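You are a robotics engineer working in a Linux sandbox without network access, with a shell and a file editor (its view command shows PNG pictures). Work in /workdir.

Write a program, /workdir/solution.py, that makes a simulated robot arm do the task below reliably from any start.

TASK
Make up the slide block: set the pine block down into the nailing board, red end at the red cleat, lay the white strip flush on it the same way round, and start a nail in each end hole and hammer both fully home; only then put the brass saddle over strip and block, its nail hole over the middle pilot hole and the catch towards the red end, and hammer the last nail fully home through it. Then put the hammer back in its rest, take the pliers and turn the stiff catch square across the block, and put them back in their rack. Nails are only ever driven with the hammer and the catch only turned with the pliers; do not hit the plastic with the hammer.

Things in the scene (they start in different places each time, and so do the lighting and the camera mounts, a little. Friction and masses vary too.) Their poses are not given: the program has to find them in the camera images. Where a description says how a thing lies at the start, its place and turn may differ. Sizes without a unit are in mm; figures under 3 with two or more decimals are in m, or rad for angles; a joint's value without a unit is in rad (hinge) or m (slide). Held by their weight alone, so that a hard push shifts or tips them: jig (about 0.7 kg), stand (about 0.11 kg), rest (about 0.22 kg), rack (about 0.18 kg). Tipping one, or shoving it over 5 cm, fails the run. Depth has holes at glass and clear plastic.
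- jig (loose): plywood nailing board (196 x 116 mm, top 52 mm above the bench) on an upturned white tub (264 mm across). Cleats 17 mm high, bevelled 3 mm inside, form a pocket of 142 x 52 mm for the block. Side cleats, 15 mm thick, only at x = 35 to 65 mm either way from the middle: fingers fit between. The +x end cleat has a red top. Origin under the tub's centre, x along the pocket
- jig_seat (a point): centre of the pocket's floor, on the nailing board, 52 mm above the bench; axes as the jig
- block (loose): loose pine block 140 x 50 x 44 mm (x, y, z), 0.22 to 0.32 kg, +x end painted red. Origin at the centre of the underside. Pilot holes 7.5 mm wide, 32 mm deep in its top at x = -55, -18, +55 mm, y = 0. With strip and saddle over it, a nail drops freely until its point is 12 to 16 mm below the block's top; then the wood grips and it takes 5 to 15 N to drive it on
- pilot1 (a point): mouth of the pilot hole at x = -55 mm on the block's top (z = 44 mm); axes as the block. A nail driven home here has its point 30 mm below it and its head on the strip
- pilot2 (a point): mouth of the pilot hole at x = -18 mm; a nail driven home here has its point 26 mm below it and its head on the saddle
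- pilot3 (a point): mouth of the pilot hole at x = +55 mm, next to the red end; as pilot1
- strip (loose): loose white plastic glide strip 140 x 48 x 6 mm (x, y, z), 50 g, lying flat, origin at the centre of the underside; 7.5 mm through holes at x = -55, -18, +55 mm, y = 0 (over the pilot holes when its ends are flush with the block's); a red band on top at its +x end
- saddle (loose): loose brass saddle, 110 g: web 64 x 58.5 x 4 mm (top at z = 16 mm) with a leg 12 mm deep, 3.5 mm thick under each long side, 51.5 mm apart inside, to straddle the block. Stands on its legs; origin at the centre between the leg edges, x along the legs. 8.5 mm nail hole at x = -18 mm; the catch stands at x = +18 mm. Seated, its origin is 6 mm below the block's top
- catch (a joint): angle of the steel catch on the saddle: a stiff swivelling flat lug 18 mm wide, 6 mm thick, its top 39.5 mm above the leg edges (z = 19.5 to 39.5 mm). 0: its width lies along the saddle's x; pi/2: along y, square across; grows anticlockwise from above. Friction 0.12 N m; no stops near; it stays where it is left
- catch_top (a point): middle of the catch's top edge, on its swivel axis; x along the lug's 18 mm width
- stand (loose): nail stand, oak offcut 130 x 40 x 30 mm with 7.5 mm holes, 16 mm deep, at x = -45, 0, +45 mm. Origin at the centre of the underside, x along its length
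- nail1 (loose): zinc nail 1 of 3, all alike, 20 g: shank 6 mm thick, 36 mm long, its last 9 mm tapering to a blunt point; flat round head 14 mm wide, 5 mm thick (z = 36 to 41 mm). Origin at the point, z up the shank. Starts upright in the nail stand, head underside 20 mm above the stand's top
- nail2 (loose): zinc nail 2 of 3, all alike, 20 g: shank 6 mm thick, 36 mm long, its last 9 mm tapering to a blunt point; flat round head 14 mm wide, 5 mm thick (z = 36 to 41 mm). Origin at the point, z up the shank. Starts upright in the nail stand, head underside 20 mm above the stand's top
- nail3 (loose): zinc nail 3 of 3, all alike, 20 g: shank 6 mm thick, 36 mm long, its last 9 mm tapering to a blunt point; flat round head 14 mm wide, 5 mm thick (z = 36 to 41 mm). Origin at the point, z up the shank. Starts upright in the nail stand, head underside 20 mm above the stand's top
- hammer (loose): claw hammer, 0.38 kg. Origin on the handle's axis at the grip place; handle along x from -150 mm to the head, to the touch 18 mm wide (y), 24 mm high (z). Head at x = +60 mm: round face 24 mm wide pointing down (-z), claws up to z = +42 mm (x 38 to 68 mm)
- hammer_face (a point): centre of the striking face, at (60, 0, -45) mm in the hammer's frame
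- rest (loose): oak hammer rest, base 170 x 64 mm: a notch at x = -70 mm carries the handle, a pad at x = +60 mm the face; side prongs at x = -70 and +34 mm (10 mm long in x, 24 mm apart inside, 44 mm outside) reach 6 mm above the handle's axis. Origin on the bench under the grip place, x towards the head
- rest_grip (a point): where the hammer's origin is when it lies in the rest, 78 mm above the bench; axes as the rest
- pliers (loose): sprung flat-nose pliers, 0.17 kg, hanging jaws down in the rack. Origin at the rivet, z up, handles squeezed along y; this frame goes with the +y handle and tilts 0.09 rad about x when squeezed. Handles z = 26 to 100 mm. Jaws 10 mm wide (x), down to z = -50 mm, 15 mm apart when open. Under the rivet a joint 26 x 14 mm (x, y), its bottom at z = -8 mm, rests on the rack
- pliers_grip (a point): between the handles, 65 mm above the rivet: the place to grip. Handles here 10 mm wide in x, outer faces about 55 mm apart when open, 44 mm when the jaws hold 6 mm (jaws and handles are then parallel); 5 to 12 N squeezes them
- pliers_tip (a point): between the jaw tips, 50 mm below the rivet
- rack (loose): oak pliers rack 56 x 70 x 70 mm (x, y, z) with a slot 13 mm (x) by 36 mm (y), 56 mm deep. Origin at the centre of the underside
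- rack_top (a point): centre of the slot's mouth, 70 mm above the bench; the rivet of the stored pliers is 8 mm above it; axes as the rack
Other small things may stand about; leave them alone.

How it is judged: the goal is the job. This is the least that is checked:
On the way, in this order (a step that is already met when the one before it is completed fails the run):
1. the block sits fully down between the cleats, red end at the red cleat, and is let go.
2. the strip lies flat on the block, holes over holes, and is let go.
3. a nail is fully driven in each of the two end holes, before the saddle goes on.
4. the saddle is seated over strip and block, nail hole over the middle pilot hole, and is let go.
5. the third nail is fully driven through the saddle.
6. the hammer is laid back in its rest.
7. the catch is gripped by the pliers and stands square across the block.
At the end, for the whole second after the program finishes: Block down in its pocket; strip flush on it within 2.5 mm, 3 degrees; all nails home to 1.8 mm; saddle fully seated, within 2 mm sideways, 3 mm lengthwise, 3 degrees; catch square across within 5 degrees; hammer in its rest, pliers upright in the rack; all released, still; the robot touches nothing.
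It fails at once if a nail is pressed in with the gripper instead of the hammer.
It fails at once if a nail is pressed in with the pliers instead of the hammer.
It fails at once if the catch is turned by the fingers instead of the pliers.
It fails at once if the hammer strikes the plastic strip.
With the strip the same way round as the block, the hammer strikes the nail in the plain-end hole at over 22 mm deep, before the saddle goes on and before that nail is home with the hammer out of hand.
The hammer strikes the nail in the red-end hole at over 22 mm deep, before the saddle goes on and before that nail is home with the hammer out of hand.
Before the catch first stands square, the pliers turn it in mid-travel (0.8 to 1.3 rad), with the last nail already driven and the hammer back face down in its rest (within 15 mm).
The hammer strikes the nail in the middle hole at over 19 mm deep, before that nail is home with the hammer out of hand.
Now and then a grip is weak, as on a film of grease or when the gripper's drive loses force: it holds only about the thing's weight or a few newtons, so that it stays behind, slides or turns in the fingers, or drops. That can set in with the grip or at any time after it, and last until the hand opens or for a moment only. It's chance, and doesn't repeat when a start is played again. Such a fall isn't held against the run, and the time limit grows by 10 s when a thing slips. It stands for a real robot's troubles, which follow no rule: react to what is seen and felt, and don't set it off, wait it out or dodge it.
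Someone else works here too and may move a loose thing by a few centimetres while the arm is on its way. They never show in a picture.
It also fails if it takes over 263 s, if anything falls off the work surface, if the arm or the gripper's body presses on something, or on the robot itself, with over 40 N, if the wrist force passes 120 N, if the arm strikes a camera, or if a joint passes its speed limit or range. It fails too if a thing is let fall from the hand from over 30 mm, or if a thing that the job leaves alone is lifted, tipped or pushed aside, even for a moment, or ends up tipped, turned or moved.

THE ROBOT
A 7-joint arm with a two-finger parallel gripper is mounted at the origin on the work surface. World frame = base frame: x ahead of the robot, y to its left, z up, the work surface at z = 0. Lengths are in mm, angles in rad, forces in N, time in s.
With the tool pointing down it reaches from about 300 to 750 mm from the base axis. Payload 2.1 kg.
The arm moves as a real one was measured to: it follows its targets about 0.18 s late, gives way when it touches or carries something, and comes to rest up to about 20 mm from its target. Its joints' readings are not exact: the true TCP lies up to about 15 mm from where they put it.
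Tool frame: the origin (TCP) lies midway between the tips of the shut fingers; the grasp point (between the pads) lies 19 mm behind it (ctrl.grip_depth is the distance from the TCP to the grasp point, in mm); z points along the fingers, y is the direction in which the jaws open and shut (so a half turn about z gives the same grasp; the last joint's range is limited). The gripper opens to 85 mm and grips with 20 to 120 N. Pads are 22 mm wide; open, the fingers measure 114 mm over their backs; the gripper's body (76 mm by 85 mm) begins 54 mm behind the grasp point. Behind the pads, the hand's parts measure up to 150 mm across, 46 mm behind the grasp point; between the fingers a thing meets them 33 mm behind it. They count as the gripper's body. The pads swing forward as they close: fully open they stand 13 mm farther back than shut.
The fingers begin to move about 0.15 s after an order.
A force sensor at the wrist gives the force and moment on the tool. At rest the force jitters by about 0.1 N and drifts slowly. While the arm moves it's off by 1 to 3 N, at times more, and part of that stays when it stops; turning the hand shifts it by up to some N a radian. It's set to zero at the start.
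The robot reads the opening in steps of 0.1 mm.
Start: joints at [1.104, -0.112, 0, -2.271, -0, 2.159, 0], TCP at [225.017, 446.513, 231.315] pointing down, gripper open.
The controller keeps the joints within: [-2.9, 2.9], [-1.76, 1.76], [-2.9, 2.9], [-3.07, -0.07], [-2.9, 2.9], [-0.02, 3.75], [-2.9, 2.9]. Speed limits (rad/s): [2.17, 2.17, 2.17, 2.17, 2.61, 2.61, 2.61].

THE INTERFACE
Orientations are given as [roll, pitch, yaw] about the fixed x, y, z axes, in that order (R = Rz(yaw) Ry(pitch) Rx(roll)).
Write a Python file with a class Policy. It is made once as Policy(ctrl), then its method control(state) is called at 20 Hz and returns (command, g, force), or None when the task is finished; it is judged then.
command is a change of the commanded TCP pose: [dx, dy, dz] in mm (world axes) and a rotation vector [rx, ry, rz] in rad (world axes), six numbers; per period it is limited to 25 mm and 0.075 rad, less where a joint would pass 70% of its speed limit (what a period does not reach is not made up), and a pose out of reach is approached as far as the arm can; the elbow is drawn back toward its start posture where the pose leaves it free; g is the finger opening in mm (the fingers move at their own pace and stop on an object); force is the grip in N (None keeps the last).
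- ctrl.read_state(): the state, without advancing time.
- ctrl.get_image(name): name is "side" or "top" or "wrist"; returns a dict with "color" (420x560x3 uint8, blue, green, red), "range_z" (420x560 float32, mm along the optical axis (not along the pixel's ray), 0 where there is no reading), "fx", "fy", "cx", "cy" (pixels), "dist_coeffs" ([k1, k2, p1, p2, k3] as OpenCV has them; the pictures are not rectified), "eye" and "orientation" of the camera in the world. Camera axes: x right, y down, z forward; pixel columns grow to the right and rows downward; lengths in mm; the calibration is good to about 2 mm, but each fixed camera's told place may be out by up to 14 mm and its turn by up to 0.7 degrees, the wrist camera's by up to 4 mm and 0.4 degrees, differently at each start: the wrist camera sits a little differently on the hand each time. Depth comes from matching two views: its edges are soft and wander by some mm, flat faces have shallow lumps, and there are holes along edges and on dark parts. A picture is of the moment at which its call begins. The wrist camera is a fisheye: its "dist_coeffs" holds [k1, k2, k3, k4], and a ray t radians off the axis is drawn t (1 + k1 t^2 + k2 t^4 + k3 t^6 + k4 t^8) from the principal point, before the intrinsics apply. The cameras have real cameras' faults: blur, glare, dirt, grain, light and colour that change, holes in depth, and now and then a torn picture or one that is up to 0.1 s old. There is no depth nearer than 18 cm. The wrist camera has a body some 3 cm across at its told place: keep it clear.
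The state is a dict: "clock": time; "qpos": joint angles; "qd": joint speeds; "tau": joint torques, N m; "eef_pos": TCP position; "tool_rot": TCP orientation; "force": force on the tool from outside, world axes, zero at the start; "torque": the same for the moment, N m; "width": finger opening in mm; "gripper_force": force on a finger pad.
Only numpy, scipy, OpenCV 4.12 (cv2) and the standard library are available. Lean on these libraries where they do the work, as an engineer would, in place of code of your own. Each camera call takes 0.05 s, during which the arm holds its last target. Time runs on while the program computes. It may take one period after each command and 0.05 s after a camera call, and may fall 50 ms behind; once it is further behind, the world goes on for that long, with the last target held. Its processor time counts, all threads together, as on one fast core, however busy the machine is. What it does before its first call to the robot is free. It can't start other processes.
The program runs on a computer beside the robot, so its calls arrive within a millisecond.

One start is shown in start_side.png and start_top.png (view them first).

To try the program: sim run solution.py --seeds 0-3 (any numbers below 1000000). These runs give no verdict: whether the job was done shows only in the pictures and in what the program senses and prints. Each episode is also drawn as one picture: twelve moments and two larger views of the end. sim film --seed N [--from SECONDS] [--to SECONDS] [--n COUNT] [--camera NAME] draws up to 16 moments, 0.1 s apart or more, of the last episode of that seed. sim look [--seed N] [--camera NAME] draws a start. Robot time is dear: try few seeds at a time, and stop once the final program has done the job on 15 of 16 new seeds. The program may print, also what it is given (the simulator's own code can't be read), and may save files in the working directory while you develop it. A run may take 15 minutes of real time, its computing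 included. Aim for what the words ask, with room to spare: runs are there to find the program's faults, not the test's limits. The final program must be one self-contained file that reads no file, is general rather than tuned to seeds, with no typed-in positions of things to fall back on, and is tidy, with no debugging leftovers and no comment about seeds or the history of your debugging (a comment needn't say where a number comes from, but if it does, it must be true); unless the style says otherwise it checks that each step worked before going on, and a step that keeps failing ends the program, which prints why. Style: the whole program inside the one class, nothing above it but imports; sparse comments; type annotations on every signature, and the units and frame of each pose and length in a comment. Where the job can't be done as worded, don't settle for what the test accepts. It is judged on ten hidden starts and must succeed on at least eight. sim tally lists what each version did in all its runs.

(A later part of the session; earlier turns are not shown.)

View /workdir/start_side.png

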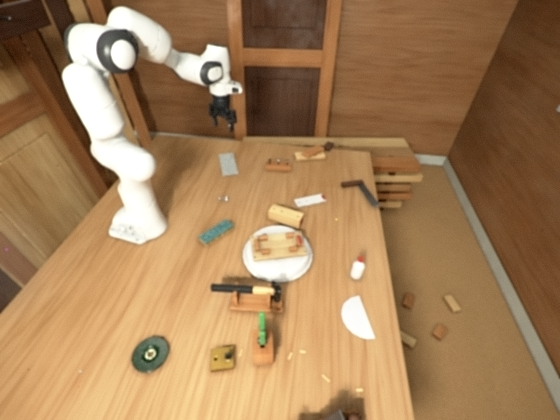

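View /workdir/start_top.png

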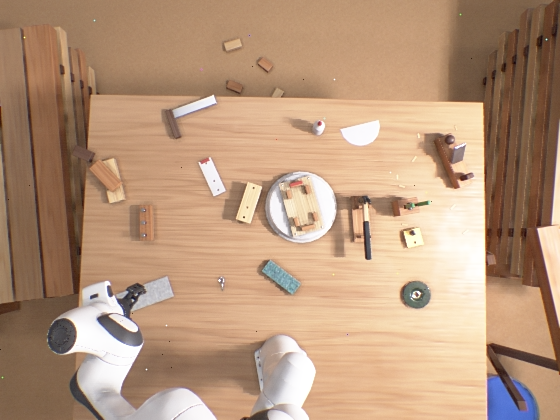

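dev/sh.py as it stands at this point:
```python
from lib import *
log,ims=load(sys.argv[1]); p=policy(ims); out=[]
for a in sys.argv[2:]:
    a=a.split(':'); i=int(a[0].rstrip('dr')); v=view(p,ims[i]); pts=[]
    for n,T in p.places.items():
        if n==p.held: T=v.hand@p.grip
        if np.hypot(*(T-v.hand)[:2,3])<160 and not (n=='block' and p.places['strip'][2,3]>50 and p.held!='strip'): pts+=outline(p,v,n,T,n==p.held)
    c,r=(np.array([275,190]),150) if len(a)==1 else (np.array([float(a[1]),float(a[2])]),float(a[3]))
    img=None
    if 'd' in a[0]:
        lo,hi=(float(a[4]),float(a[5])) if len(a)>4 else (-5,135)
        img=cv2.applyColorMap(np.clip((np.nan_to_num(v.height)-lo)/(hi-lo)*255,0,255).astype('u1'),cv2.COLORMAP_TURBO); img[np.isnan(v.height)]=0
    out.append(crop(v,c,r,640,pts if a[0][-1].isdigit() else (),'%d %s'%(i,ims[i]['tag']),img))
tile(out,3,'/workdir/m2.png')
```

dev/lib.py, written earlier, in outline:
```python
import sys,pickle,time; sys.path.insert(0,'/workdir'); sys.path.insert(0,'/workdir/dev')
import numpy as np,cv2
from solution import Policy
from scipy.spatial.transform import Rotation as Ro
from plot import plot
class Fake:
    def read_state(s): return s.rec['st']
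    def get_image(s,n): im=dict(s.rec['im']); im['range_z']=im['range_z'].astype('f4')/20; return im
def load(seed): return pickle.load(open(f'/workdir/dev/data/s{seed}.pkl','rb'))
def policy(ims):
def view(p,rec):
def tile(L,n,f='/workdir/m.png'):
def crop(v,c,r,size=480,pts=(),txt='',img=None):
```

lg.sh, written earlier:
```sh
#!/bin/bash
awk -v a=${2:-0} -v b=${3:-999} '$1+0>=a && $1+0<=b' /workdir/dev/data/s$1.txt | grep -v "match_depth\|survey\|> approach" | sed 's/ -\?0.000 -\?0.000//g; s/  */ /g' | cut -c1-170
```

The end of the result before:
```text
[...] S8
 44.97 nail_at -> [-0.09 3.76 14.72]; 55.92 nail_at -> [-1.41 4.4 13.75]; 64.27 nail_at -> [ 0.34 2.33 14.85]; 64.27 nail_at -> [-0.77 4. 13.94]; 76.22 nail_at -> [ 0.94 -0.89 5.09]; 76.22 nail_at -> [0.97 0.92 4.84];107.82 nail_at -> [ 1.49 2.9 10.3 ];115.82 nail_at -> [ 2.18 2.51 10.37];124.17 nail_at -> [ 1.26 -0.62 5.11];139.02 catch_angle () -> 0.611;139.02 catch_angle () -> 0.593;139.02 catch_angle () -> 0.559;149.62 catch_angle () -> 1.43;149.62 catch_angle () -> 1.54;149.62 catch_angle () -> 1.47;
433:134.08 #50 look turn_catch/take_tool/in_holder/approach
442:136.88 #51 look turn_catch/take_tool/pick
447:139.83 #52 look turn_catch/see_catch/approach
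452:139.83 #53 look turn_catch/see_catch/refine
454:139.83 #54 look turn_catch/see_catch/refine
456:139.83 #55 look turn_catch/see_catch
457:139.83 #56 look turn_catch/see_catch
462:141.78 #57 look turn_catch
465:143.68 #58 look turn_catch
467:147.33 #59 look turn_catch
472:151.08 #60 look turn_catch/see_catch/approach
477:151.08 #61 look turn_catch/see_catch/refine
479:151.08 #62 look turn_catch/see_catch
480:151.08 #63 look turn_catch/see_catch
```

```bash
cd /workdir && python3 dev/sh.py 1 52:275:200:70 57r:275:230:70 58r:275:230:70 59r:275:230:70 60r:275:190:45 60d:275:190:45:95:135 50:275:200:70 64:275:200:70 65:275:200:70
```

View /workdir/m2.png

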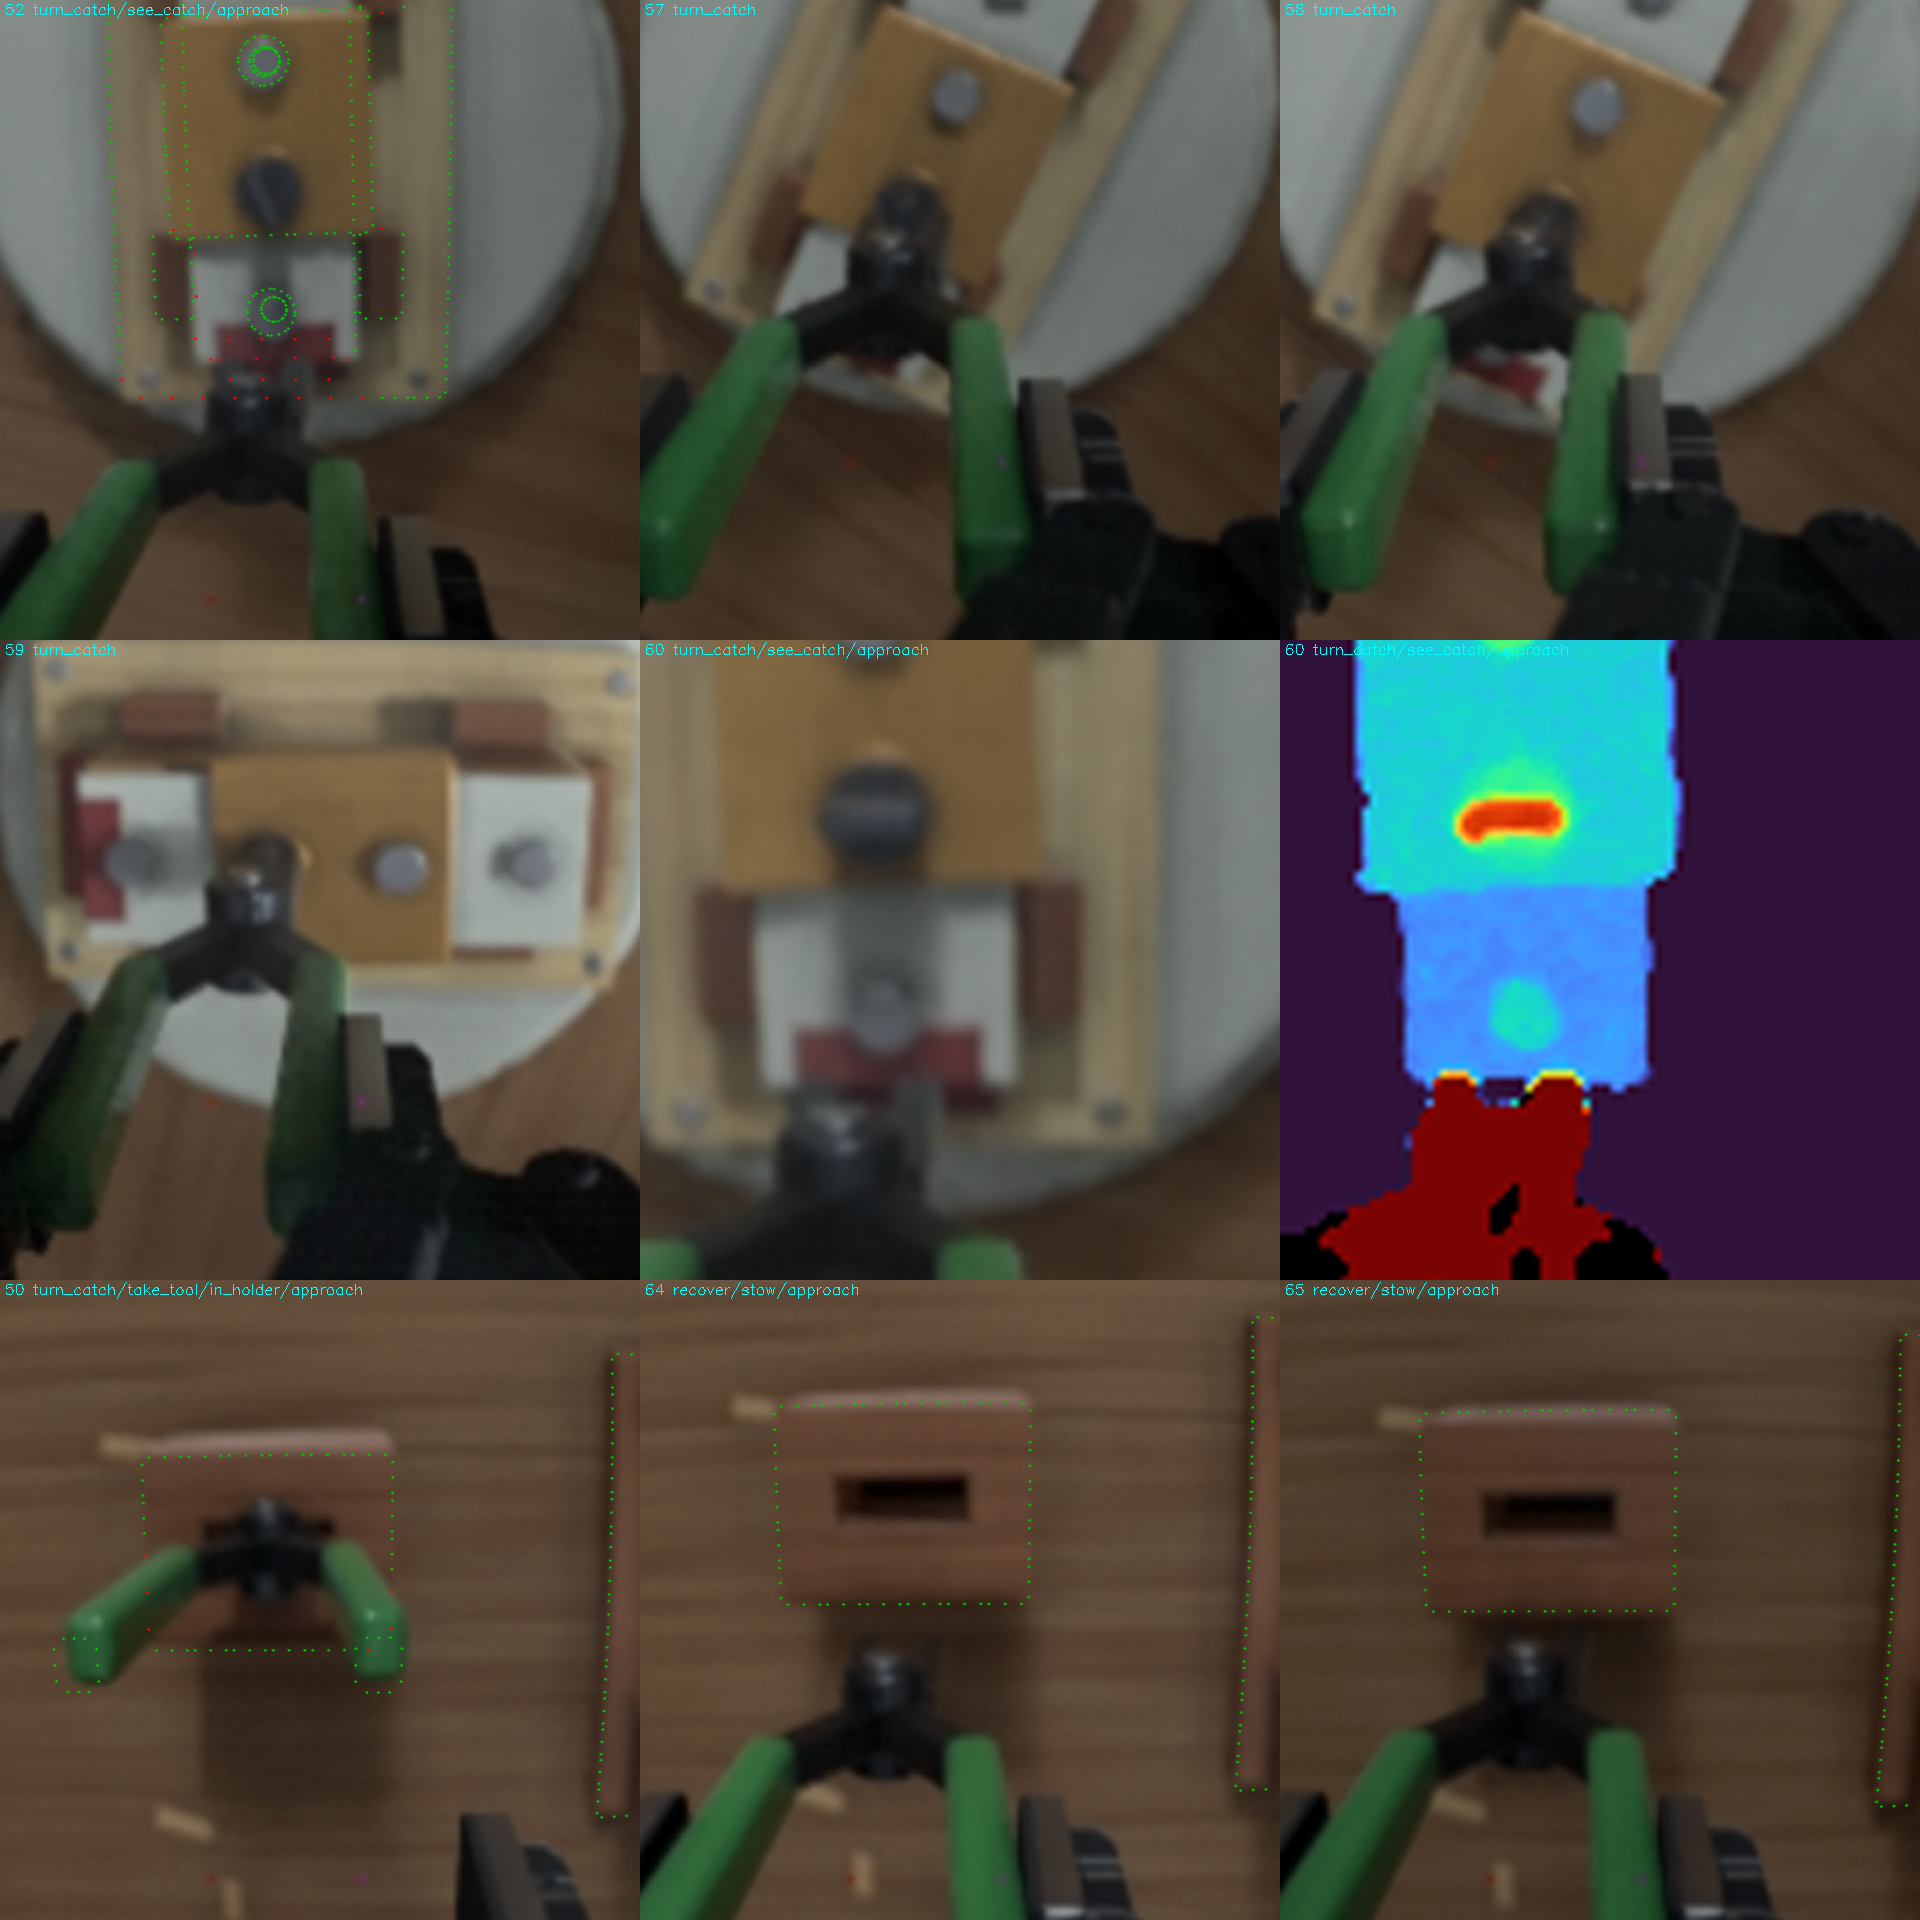

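```bash
cd /workdir && cat > dev/pl.py <<'E'
from lib import *
out=[]
for seed in sys.argv[1:]:
    log,ims=load(seed); p=policy(ims)
    n=0
    for i,r in enumerate(ims):
        inh=r['held']=='pliers' and r['tag'].endswith(('pick','approach')); inr='in_holder' in r['tag'] and abs(r['st']['eef_pos'][2]-200)<20
        if not(inh or inr): continue
        v=view(p,r); T=v.hand@p.grip if inh else p.places['rack']@p.pose(z=78)
        P=p.points_near(v,T,70); P=P[(abs(P[:,0])<25)&(abs(P[:,1])<40)&(P[:,2]>(-55 if inh else -5))]
        if inh and 'pick' in r['tag']: P=P[P[:,2]>-45]
        J=P[(abs(P[:,1])<6)&(P[:,2]>-12)]
        print(seed,i,'hand' if inh else 'rack',len(P),len(J),np.median(J,0) if len(J) else '',np.percentile(J[:,0],[5,95]) if len(J) else '',P[:,2].max())
        if n<3:
            im=np.full((480,640,3),255,'u1')
            for a in P: cv2.circle(im,(int(130+a[0]*3),int(310-a[2]*3)),1,(0,0,200),-1); cv2.circle(im,(int(430+a[1]*3),int(310-a[2]*3)),1,(200,0,0),-1)
            for z in(-50,0,26,65,100): cv2.line(im,(0,310-z*3),(640,310-z*3),(0,160,0))
            for x in(130,430): cv2.line(im,(x,0),(x,480),(0,160,0))
            out.append(im); n+=1
    # hammer centre of mass
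    t=np.array([l[0]['clock'] for l in log]); w=np.array([l[0]['width'] for l in log]); qd=np.array([abs(l[0]['qd']).max() for l in log])
    M=np.array([l[1][:3,:3].T@l[0]['torque'] for l in log]); F=np.array([l[0]['force'] for l in log]); z=np.array([l[1][2,3] for l in log])
    h=(abs(w-16.1)<.3)&(qd<.1)&(z>170); e=(w>60)&(qd<.1)&(z>100)
    print('hammer M',M[h].mean(0)*1000-M[e].mean(0)*1000,F[h].mean(0)-F[e].mean(0))
tile(out,3)
E
python3 dev/pl.py 1 2 8
```

View /workdir/m.png

```text
1 50 rack 1017 205 [-3.9   0.5   9.03] [-14.68   8.54] 92.28926043245906
1 51 hand 847 345 [-3.15 -0.18  8.81] [-11.75  10.41] 30.348024880508035
1 52 hand 850 332 [-3.54 -0.17  8.4 ] [-11.4  11.2] 34.80796886640886
1 60 hand 869 331 [-4.87 -0.42  8.6 ] [-12.76   9.64] 31.989749262468507
1 64 hand 876 350 [-3.66 -0.08  8.59] [-11.56  10.16] 32.182753707882256
1 65 hand 854 330 [-5.79 -0.28  9.38] [-14.47   8.63] 30.37137764298683
1 66 hand 910 359 [-6.44 -0.21 10.77] [-14.98   8.18] 31.481985423268497
1 67 hand 810 314 [-5.17  1.   14.57] [-15.19   7.18] 32.361549958981925
hammer M [-9.02 87.78 -0.27] [ 0.11 -0.1  -3.47]
2 52 rack 1065 204 [-3.73  0.34  8.69] [-13.12  10.31] 93.81932157148387
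2 53 hand 891 341 [-2.16 -0.25  8.51] [-10.35  12.2 ] 32.09607529437949
2 54 hand 923 350 [-2.1  -0.3   8.43] [-10.67  11.45] 32.13019961051921
2 61 hand 912 346 [-2.11 -0.31  8.57] [-10.33  11.58] 34.69584456666266
2 65 hand 911 341 [-2.1  -0.29  8.61] [-10.34  11.87] 34.21651887541009
2 66 rack 1022 188 [-0.56 -0.64  8.33] [-10.35  15.03] 92.961298194221
2 67 rack 1074 218 [-0.59  0.27  8.58] [-10.7  14.8] 94.22229132487655
2 68 hand 890 340 [-1.03 -0.26  8.65] [-9.52 13.04] 31.95659395796153
2 69 hand 944 346 [-2.24 -0.22  8.43] [-10.56  11.11] 34.91716229850138
2 70 rack 1096 229 [0.36 0.18 8.6 ] [-10.04  15.  ] 95.6961087099086
hammer M [-18.08  80.43  -1.4 ] [ 0.12  0.12 -3.84]
8 52 rack 1077 222 [-2.55 -0.52  8.59] [-12.65  11.64] 92.60133626533124
8 53 hand 827 326 [-4.15 -0.25  8.14] [-11.76  10.61] 34.37489405653989
8 54 hand 882 368 [-3.55 -0.29  8.37] [-11.69  11.73] 30.896991907137846
8 61 hand 821 312 [-3.68 -0.95  7.91] [-11.56  11.44] 30.547789875914532
8 65 hand 900 377 [-3.46 -0.22  8.04] [-12.4   11.65] 34.3976898752625
8 66 rack 1045 228 [-0.45 -0.35  8.81] [-11.13  13.7 ] 92.63008101263205
hammer M [-2.54 89.11 -0.87] [ 0.01 -0.16 -3.76]
```

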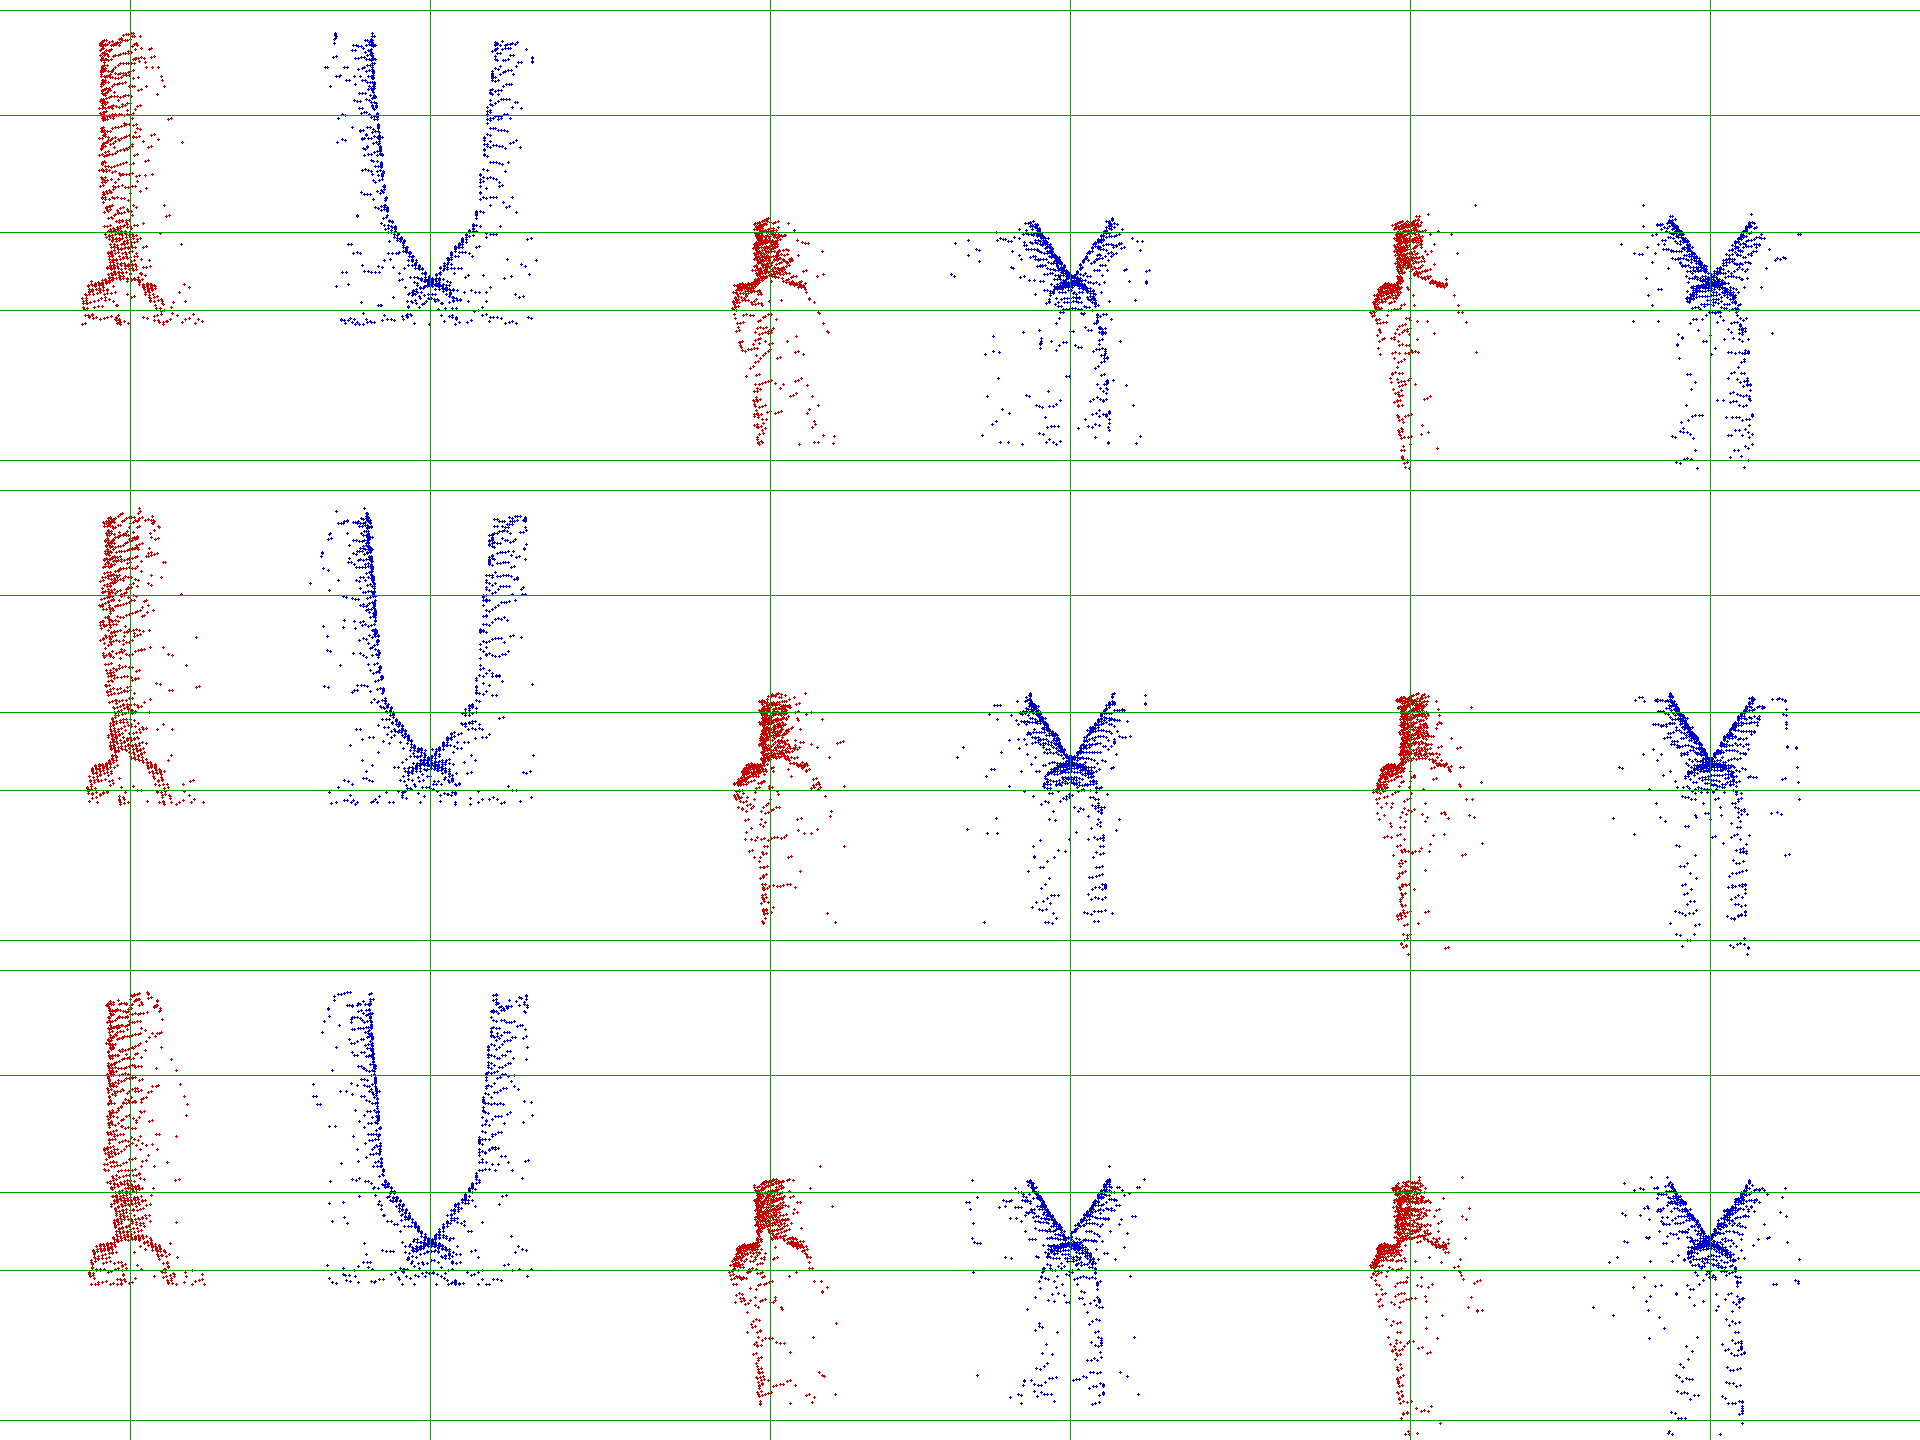

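```bash
cd /workdir && bash dev/lg.sh 1 110 126 | grep "grip\|blow\|lower\|fingers"; for s in 1 2 8; do bash dev/lg.sh $s 60 130 | grep "blow\|> drive" | sed 's/(\[.*\] \(.*\)) ->/\1 ->/' | cut -c1-40 | tr '\n' ';'; echo; done; bash dev/lg.sh 5 36 56 | grep "lower\|nail_at\|!!"; for s in 1 2 5 8; do echo; bash dev/lg.sh $s 0 140 | grep "> \(seat_block\|lay_strip\|start_nail\|hammer_home\|stow\|fit_saddle\|turn_catch\)" | tr '\n' ' '; done
```

```bash
cd /workdir && for s in 1 2 5 8; do echo S$s; bash dev/lg.sh $s 0 140 | grep "match_edges (\(block\|strip\|saddle\) \[[-0-9. ]* \(52\|96\|90\).00\|feel_in\|lower.* \(15 1.5\|18 3\|35 6\))" | sed 's/ err.*//; s/\[[^]]*\]) -> (\[/[/' | cut -c1-90 | uniq | paste - - ; done
```

```text
110.53 lower ([552.89 -249.56 61.21 | 0.005] 110 8) -> False z 61.80 err [ 0.09 -0.26 0.59] [-0.76 -0.5 0.96] F [-1.04 0.01 0.43] w 44.0 0.0
111.18 fingers (0) -> None z 61.64 err [ 0.05 -0.2 0.43] [ 0.35 -0.73 -0.52] F [-1.59 -0.27 3.46] w 16.1 118.2
111.83 grip hammer [-15.28 0.97 17.06 | -0.000 0.032 0.005] 3.28
115.08 grip hammer [-13.85 1.01 18.07 | -0.000 0.044 0.002] 2.4
116.83 lower ([584.67 3.83 137.64 | 0.000 -0.044 0.295] 25 2) -> True z 146.82 err [-0.67 -0.43 0. ] [-0.25 -0.29 -0.35] F [-1.19 0.13 -1.78] w 15.9 121.9
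117.93 blow ([570.37 0.53 156.00 | 0.297] 8.25) -> 1.56 z 142.79 err [ 1.4 -1.17 0.12] [-0.6 -8.25 -1.33] F [-0.02 -0.16 -1.97] w 15.9 122.0
118.93 blow ([570.37 0.53 156.00 | 0.297] 1.56) -> 0.273 z 140.06 err [ 0.14 -0.72 0.07] [-1.07 -5.28 0.19] F [-2.52 -0.68 4.84] w 15.9 123.4
120.03 blow ([570.37 0.53 156.00 | 0.297] 0.273) -> -0.436 z 139.32 err [ 0.11 -0.33 0.06] [-0.62 -4.39 0.18] F [-2.81 -0.62 6.17] w 15.9 123.8
121.13 blow ([570.37 0.53 156.00 | 0.297] -0.436) -> -1.09 z 138.70 err [-0.03 -0.43 0.05] [ 0.58 -3.35 0.21] F [-2.94 -0.28 5.65] w 15.9 124.4
122.23 blow ([570.37 0.53 156.00 | 0.297] -1.09) -> -1.68 z 138.04 err [-0.01 -0.44 0.05] [-0.91 -3.44 0.3 ] F [-3.14 -1.16 6.06] w 15.9 125.1
124.48 grip hammer [-15.49 0.91 17.85 | -0.000 0.014 -0.002] 3.19
 63.63 > drive (0 [-0.32 1.96 14.47]); 66.68 blow 10.11 -> 0.198 z 137.30 err ; 67.68 blow 0.198 -> -2.29 z 133.47 err ; 68.78 blow -2.29 -> -3.64 z 132.11 err ; 69.28 > drive (1 [-0.46 3.73 13.35]); 72.78 blow 7.45 -> -1.27 z 134.77 err [; 73.88 blow -1.27 -> -3.95 z 132.34 err ;115.08 > drive (2 [ 0.11 2.28 10.07]);117.93 blow 8.25 -> 1.56 z 142.79 err [ ;118.93 blow 1.56 -> 0.273 z 140.06 err [;120.03 blow 0.273 -> -0.436 z 139.32 err;121.13 blow -0.436 -> -1.09 z 138.70 err;122.23 blow -1.09 -> -1.68 z 138.04 err ;
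 62.97 > drive (0 [ 0.32 1.94 14.8 ]); 66.17 blow 11.86 -> 2.91 z 137.74 err [; 67.17 blow 2.91 -> 0.198 z 134.78 err [; 68.27 blow 0.198 -> -0.98 z 132.97 err ; 69.37 blow -0.98 -> -2.38 z 131.69 err ; 70.47 blow -2.38 -> -3.77 z 130.25 err ; 70.97 > drive (1 [-0.64 3.85 14.76]); 74.47 blow 7.39 -> -1.57 z 132.82 err [; 75.57 blow -1.57 -> -4.25 z 130.66 err ;115.08 > drive (2 [-0.54 2.8 10.17]);118.23 blow 8.12 -> 1.91 z 143.14 err [ ;119.23 blow 1.91 -> 0.585 z 139.77 err [;120.33 blow 0.585 -> -0.216 z 139.02 err;121.43 blow -0.216 -> -0.982 z 138.29 er;122.53 blow -0.982 -> -1.67 z 137.56 err;123.63 blow -1.67 -> -2.4 z 136.78 err [;124.73 blow -2.4 -> -3.04 z 136.16 err [;
 64.27 > drive (0 [ 0.34 2.33 14.85]); 67.32 blow 10.63 -> 1.32 z 137.88 err [; 68.32 blow 1.32 -> -1.28 z 134.02 err [; 69.42 blow -1.28 -> -2.63 z 132.62 err ; 69.92 > drive (1 [-0.77 4. 13.94]); 73.27 blow 8.44 -> -0.372 z 135.61 err ; 74.37 blow -0.372 -> -3.15 z 133.07 err;115.82 > drive (2 [ 2.18 2.51 10.37]);118.72 blow 7.01 -> 1.01 z 143.37 err [ ;119.72 blow 1.01 -> -0.523 z 140.44 err ;120.82 blow -0.523 -> -1.46 z 139.78 err;121.92 blow -1.46 -> -1.9 z 139.09 err [;
 36.90 nail_at ([449.86 423.77 30.00 | 0.005]) -> [ 0.26 -0.03 24.61]
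 38.15 lower ([450.05 423.45 44.29 | 0.005] 110 8) -> False z 44.66 err [ 0.62 -0.45 0.37] [ 0.21 -0.43 -1.15] F [ 0.54 -0.32 -0.02] w 32.0 0.0
 44.50 lower ([620.57 -31.06 120.19 | 0.000 -0.001 -0.126] 25 2.5) -> False z 120.04 err [-0.25 0.28 -0.15] [0.5 0.4 0.69] F [ 0.54 -0.69 0.17] w 11.6 24.4
 45.95 nail_at ([620.33 -31.03 102.00 | -0.126]) -> [-0.82 2.78 14.41]
 48.70 nail_at ([495.10 424.03 30.00 | 0.008]) -> [-0.24 0.15 24.4 ]
 49.95 lower ([494.90 423.68 44.29 | 0.008] 110 8) -> False z 45.27 err [ 0.67 -0.51 0.99] [ 0.4 -1.45 -1.9 ] F [ 0.33 -0.43 0.78] w 32.0 0.0
 51.35 lower ([494.90 423.68 44.29 | 0.008] 60 6) -> False z 44.48 err [ 0.56 -0.27 0.2 ] [ 0.51 -0.96 -0.76] F [ 0.39 -0.19 0.44] w 13.2 6.6
 51.60 !! pick the grip on the nail2 is weak
 51.60 !! take_nail the grip on the nail2 is weak
 51.60 !! start_nail the grip on the nail2 is weak
 53.35 nail_at ([494.73 423.99 30.00 | 0.007]) -> [ 1.86 -1.72 24.77]
 54.60 lower ([496.96 421.95 44.29 | 0.007] 110 8) -> False z 45.40 err [ 0.41 -0.55 1.11] [-0.07 -0.62 0.9 ] F [ 0.05 -0.39 0.37] w 32.0 0.0

 10.03 > seat_block ()  21.38 > lay_strip ()  32.53 > start_nail (0)  43.98 > start_nail (1)  55.58 > hammer_home ((0 1))  75.63 > stow (hammer)  83.03 > fit_saddle ()  95.08 > start_nail (2) 107.13 > hammer_home ((2)) 124.48 > stow (hammer) 132.08 > turn_catch () 
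 10.02 > seat_block ()  21.12 > lay_strip ()  33.32 > start_nail (0)  44.72 > start_nail (1)  55.82 > hammer_home ((0 1))  77.47 > stow (hammer)  84.53 > fit_saddle ()  96.23 > start_nail (2) 107.88 > hammer_home ((2)) 126.98 > stow (hammer) 133.93 > turn_catch () 
 10.10 > seat_block ()  21.05 > lay_strip ()  34.30 > start_nail (0)  45.95 > start_nail (1)  52.60 > start_nail (1)  63.45 > hammer_home ((0 1))  86.30 > stow (hammer)  93.10 > hammer_home ((0 1))  99.60 > stow (hammer) 106.90 > fit_saddle () 118.60 > start_nail (2) 131.05 > hammer_home ((2)) 
 10.22 > seat_block ()  20.92 > lay_strip ()  33.37 > start_nail (0)  44.97 > start_nail (1)  55.92 > hammer_home ((0 1))  76.22 > stow (hammer)  83.57 > fit_saddle ()  96.32 > start_nail (2) 107.82 > hammer_home ((2)) 124.17 > stow (hammer) 131.52 > turn_catch ()
```

```text
S1
 18.18 lower ([646.59 23.06 61.95 | 0.000 -0.004 0.271] 35 6) -> True z 78.07	 19.78 feel_in ([645.85 22.74 52.00 | 0.267] 35 6 3) -> None z 66.44
 21.38 match_edges (block [645.09 21.94 52.00 | 0.288] 1)	 21.38 match_edges (block [645.08 21.94 52.00 | 0.288] 1)
 21.38 match_edges (block [645.11 21.94 52.00 | 0.288] 0.982)	 28.08 match_edges (block [644.84 22.00 52.00 | 0.289] 1)
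 28.08 match_edges (block [644.84 21.96 52.00 | 0.288] 1)	 31.13 lower ([645.13 22.19 91.11 | -0.000 -0.010 0.291] 15 1.5) -> True z 94.92
 32.53 match_edges (strip [645.10 21.90 96.00 | 0.291] 0.929)	 32.53 match_edges (strip [645.09 21.92 96.00 | 0.291] 0.929)
 40.68 match_edges (strip [644.60 21.92 96.00 | 0.293] 1)	 40.68 match_edges (strip [644.56 21.91 96.00 | 0.292] 1)
 52.23 match_edges (strip [644.82 21.99 96.00 | 0.281] 0.906)	 52.23 match_edges (strip [644.85 22.05 96.00 | 0.282] 0.887)
 80.93 feel_in ([538.69 -249.80 78.00 | 0.006] 45 4 3) -> None z 61.61	 91.13 match_edges (strip [645.02 22.26 96.00 | 0.289] 0.765)
 91.13 match_edges (strip [645.03 22.24 96.00 | 0.287] 0.765)	 93.63 lower ([644.77 22.40 84.67 | 0.000 0.003 0.292] 18 3) -> True z 88.33
 93.63 feel_in ([645.03 22.25 90.00 | 0.288] 18 3 2) -> None z 88.33	 95.08 match_edges (saddle [644.95 22.27 90.00 | 0.305] 0.769)
 95.08 match_edges (saddle [644.97 22.27 90.00 | 0.303] 0.769)	 95.08 match_edges (saddle [645.65 22.48 90.00 | 0.301] 0.846)
103.48 match_edges (saddle [645.17 22.20 90.00 | 0.298] 0.833)	103.48 match_edges (saddle [645.29 22.29 90.00 | 0.295] 1)
129.98 feel_in ([538.68 -250.19 78.00 | 0.015] 45 4 3) -> None z 62.89	139.83 match_edges (saddle [647.47 23.34 90.00 | 0.299] 0.571)
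139.83 match_edges (saddle [645.60 22.68 90.00 | 0.300] 0.607)	139.83 match_edges (saddle [645.86 22.94 90.00 | 0.298] 0.607)
S2
 19.47 lower ([493.80 -23.42 62.81 | -0.000 -0.007 -0.236] 35 6) -> True z 65.49	 19.47 feel_in ([493.73 -23.63 52.00 | -0.242] 35 6 3) -> None z 65.49
 21.12 match_edges (block [495.05 -24.45 52.00 | -0.239] 0.946)	 21.12 match_edges (block [495.05 -24.41 52.00 | -0.239] 0.911)
 28.82 match_edges (block [495.01 -24.55 52.00 | -0.239] 0.9)	 28.82 match_edges (block [494.81 -24.80 52.00 | -0.240] 0.967)
 31.92 lower ([495.23 -24.54 91.70 | -0.000 -0.005 -0.239] 15 1.5) -> True z 95.04	 33.32 match_edges (strip [494.88 -24.97 96.00 | -0.239] 0.982)
 33.32 match_edges (strip [494.89 -25.00 96.00 | -0.240] 0.982)	 41.47 match_edges (strip [494.65 -24.91 96.00 | -0.238] 1)
 41.47 match_edges (strip [494.67 -24.90 96.00 | -0.237] 1)	 52.52 match_edges (strip [495.02 -24.90 96.00 | -0.257] 0.868)
 52.52 match_edges (strip [494.96 -24.86 96.00 | -0.256] 0.849)	 82.58 feel_in ([536.54 -226.51 78.00 | 0.031] 45 4 3) -> None z 61.47
 92.23 match_edges (strip [495.68 -23.57 96.00 | -0.238] 0.765)	 92.23 match_edges (strip [495.65 -23.61 96.00 | -0.239] 0.765)
 94.73 lower ([495.68 -23.81 84.67 | -0.238] 18 3) -> True z 87.85	 94.73 feel_in ([495.66 -23.59 90.00 | -0.239] 18 3 2) -> None z 87.85
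 96.23 match_edges (saddle [496.07 -23.95 90.00 | -0.225] 1)	 96.23 match_edges (saddle [496.06 -23.95 90.00 | -0.223] 1)
 96.23 match_edges (saddle [496.10 -23.95 90.00 | -0.221] 1)	104.53 match_edges (saddle [495.93 -23.90 90.00 | -0.208] 0.947)
104.53 match_edges (saddle [495.89 -23.84 90.00 | -0.208] 0.947)	131.83 feel_in ([536.84 -226.97 78.00 | 0.032] 45 4 3) -> None z 61.86
S5
 19.35 lower ([675.32 -37.90 62.46 | 0.000 -0.005 -0.127] 35 6) -> True z 65.48	 19.35 feel_in ([675.22 -37.89 52.00 | -0.127] 35 6 3) -> None z 65.48
 21.05 match_edges (block [675.36 -38.13 52.00 | -0.127] 0.964)	 21.05 match_edges (block [675.36 -38.13 52.00 | -0.128] 0.964)
 21.05 match_edges (block [675.32 -38.11 52.00 | -0.127] 1)	 29.65 match_edges (block [674.98 -38.27 52.00 | -0.128] 1)
 29.65 match_edges (block [674.98 -38.20 52.00 | -0.128] 1)	 32.90 lower ([675.51 -38.29 91.52 | -0.000 -0.007 -0.128] 15 1.5) -> True z 95.17
 34.30 match_edges (strip [675.15 -37.91 96.00 | -0.126] 1)	 34.30 match_edges (strip [675.14 -37.92 96.00 | -0.126] 0.982)
 42.40 match_edges (strip [674.91 -38.01 96.00 | -0.127] 1)	 42.40 match_edges (strip [674.87 -37.90 96.00 | -0.126] 1)
 59.05 match_edges (strip [675.04 -37.78 96.00 | -0.134] 0.904)	 59.05 match_edges (strip [675.07 -37.81 96.00 | -0.133] 0.865)
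 91.20 feel_in ([398.40 -223.42 78.00 | -0.048] 45 4 3) -> None z 61.48	104.80 feel_in ([398.78 -223.56 78.00 | -0.048] 45 4 3) -> None z 61.62
114.65 match_edges (strip [675.78 -37.47 96.00 | -0.128] 0.75)	114.65 match_edges (strip [675.86 -37.38 96.00 | -0.124] 0.719)
117.15 lower ([675.47 -37.49 84.64 | 0.000 0.001 -0.120] 18 3) -> True z 88.23	117.15 feel_in ([675.82 -37.42 90.00 | -0.126] 18 3 2) -> None z 88.23
118.60 match_edges (saddle [676.43 -37.55 90.00 | -0.117] 0.846)	118.60 match_edges (saddle [676.43 -37.55 90.00 | -0.116] 0.846)
118.60 match_edges (saddle [676.43 -37.52 90.00 | -0.114] 0.885)	127.35 match_edges (saddle [676.84 -37.00 90.00 | -0.113] 0.944)
127.35 match_edges (saddle [676.78 -37.01 90.00 | -0.114] 0.889)	
S8
 19.27 lower ([508.67 11.85 62.51 | 0.000 -0.006 0.171] 35 6) -> True z 65.15	 19.27 feel_in ([508.41 11.56 52.00 | 0.171] 35 6 3) -> None z 65.15
 20.92 match_edges (block [509.11 11.37 52.00 | 0.172] 0.911)	 20.92 match_edges (block [509.12 11.37 52.00 | 0.172] 0.911)
 20.92 match_edges (block [509.15 11.38 52.00 | 0.171] 0.875)	 28.77 match_edges (block [508.96 10.86 52.00 | 0.171] 0.767)
 28.77 match_edges (block [509.01 10.88 52.00 | 0.171] 0.8)	 31.92 lower ([509.50 11.53 91.48 | -0.000 -0.007 0.174] 15 1.5) -> True z 94.86
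 33.37 match_edges (strip [509.03 11.02 96.00 | 0.175] 1)	 33.37 match_edges (strip [509.04 11.02 96.00 | 0.175] 1)
 33.37 match_edges (strip [509.06 11.02 96.00 | 0.175] 1)	 41.77 match_edges (strip [508.80 10.91 96.00 | 0.175] 1)
 41.77 match_edges (strip [508.76 10.90 96.00 | 0.175] 1)	 52.62 match_edges (strip [509.14 11.04 96.00 | 0.158] 0.846)
 52.62 match_edges (strip [509.11 11.06 96.00 | 0.157] 0.846)	 81.52 feel_in ([396.61 -304.91 78.00 | 0.054] 45 4 3) -> None z 61.13
 91.77 match_edges (strip [509.04 11.83 96.00 | 0.171] 0.765)	 91.77 match_edges (strip [509.03 11.84 96.00 | 0.171] 0.765)
 94.82 lower ([509.72 12.11 85.31 | -0.000 0.002 0.176] 18 3) -> True z 87.89	 94.82 feel_in ([509.03 11.84 90.00 | 0.171] 18 3 2) -> None z 87.89
 96.32 match_edges (saddle [509.33 11.61 90.00 | 0.176] 0.962)	 96.32 match_edges (saddle [509.33 11.59 90.00 | 0.177] 0.962)
 96.32 match_edges (saddle [509.34 11.62 90.00 | 0.176] 0.962)	104.37 match_edges (saddle [508.80 11.24 90.00 | 0.182] 0.947)
104.37 match_edges (saddle [508.79 11.22 90.00 | 0.181] 0.842)	129.42 feel_in ([396.65 -304.88 78.00 | 0.055] 45 4 3) -> None z 63.12
139.02 match_edges (saddle [509.81 11.39 90.00 | 0.171] 0.714)	139.02 match_edges (saddle [509.89 11.30 90.00 | 0.172] 0.714)
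```

```bash
cd /workdir && python3 dev/sh.py 3 21r:275:160:90 21d:275:160:90:95:125 29r:275:160:90 29d:275:160:90:95:125 36r:280:150:70 36d:280:150:70:95:125; cp m2.png m3.png; python3 dev/sh.py 4 23r:275:160:90 28r:275:160:90 28d:275:160:90:35:125; python3 -c "
import cv2,numpy as np
cv2.imwrite('m2.png',cv2.resize(np.vstack([cv2.imread('m3.png'),cv2.imread('m2.png')]),None,fx=.7,fy=.7))"; mkdir -p dev/keep; cp dev/data/s3.* dev/data/s4.* dev/keep/; for f in dev/keep/s3.* dev/keep/s4.*; do b=$(basename $f); cp $f dev/data/sk${b#s}; done; rm -r dev/keep
```

View /workdir/m2.png

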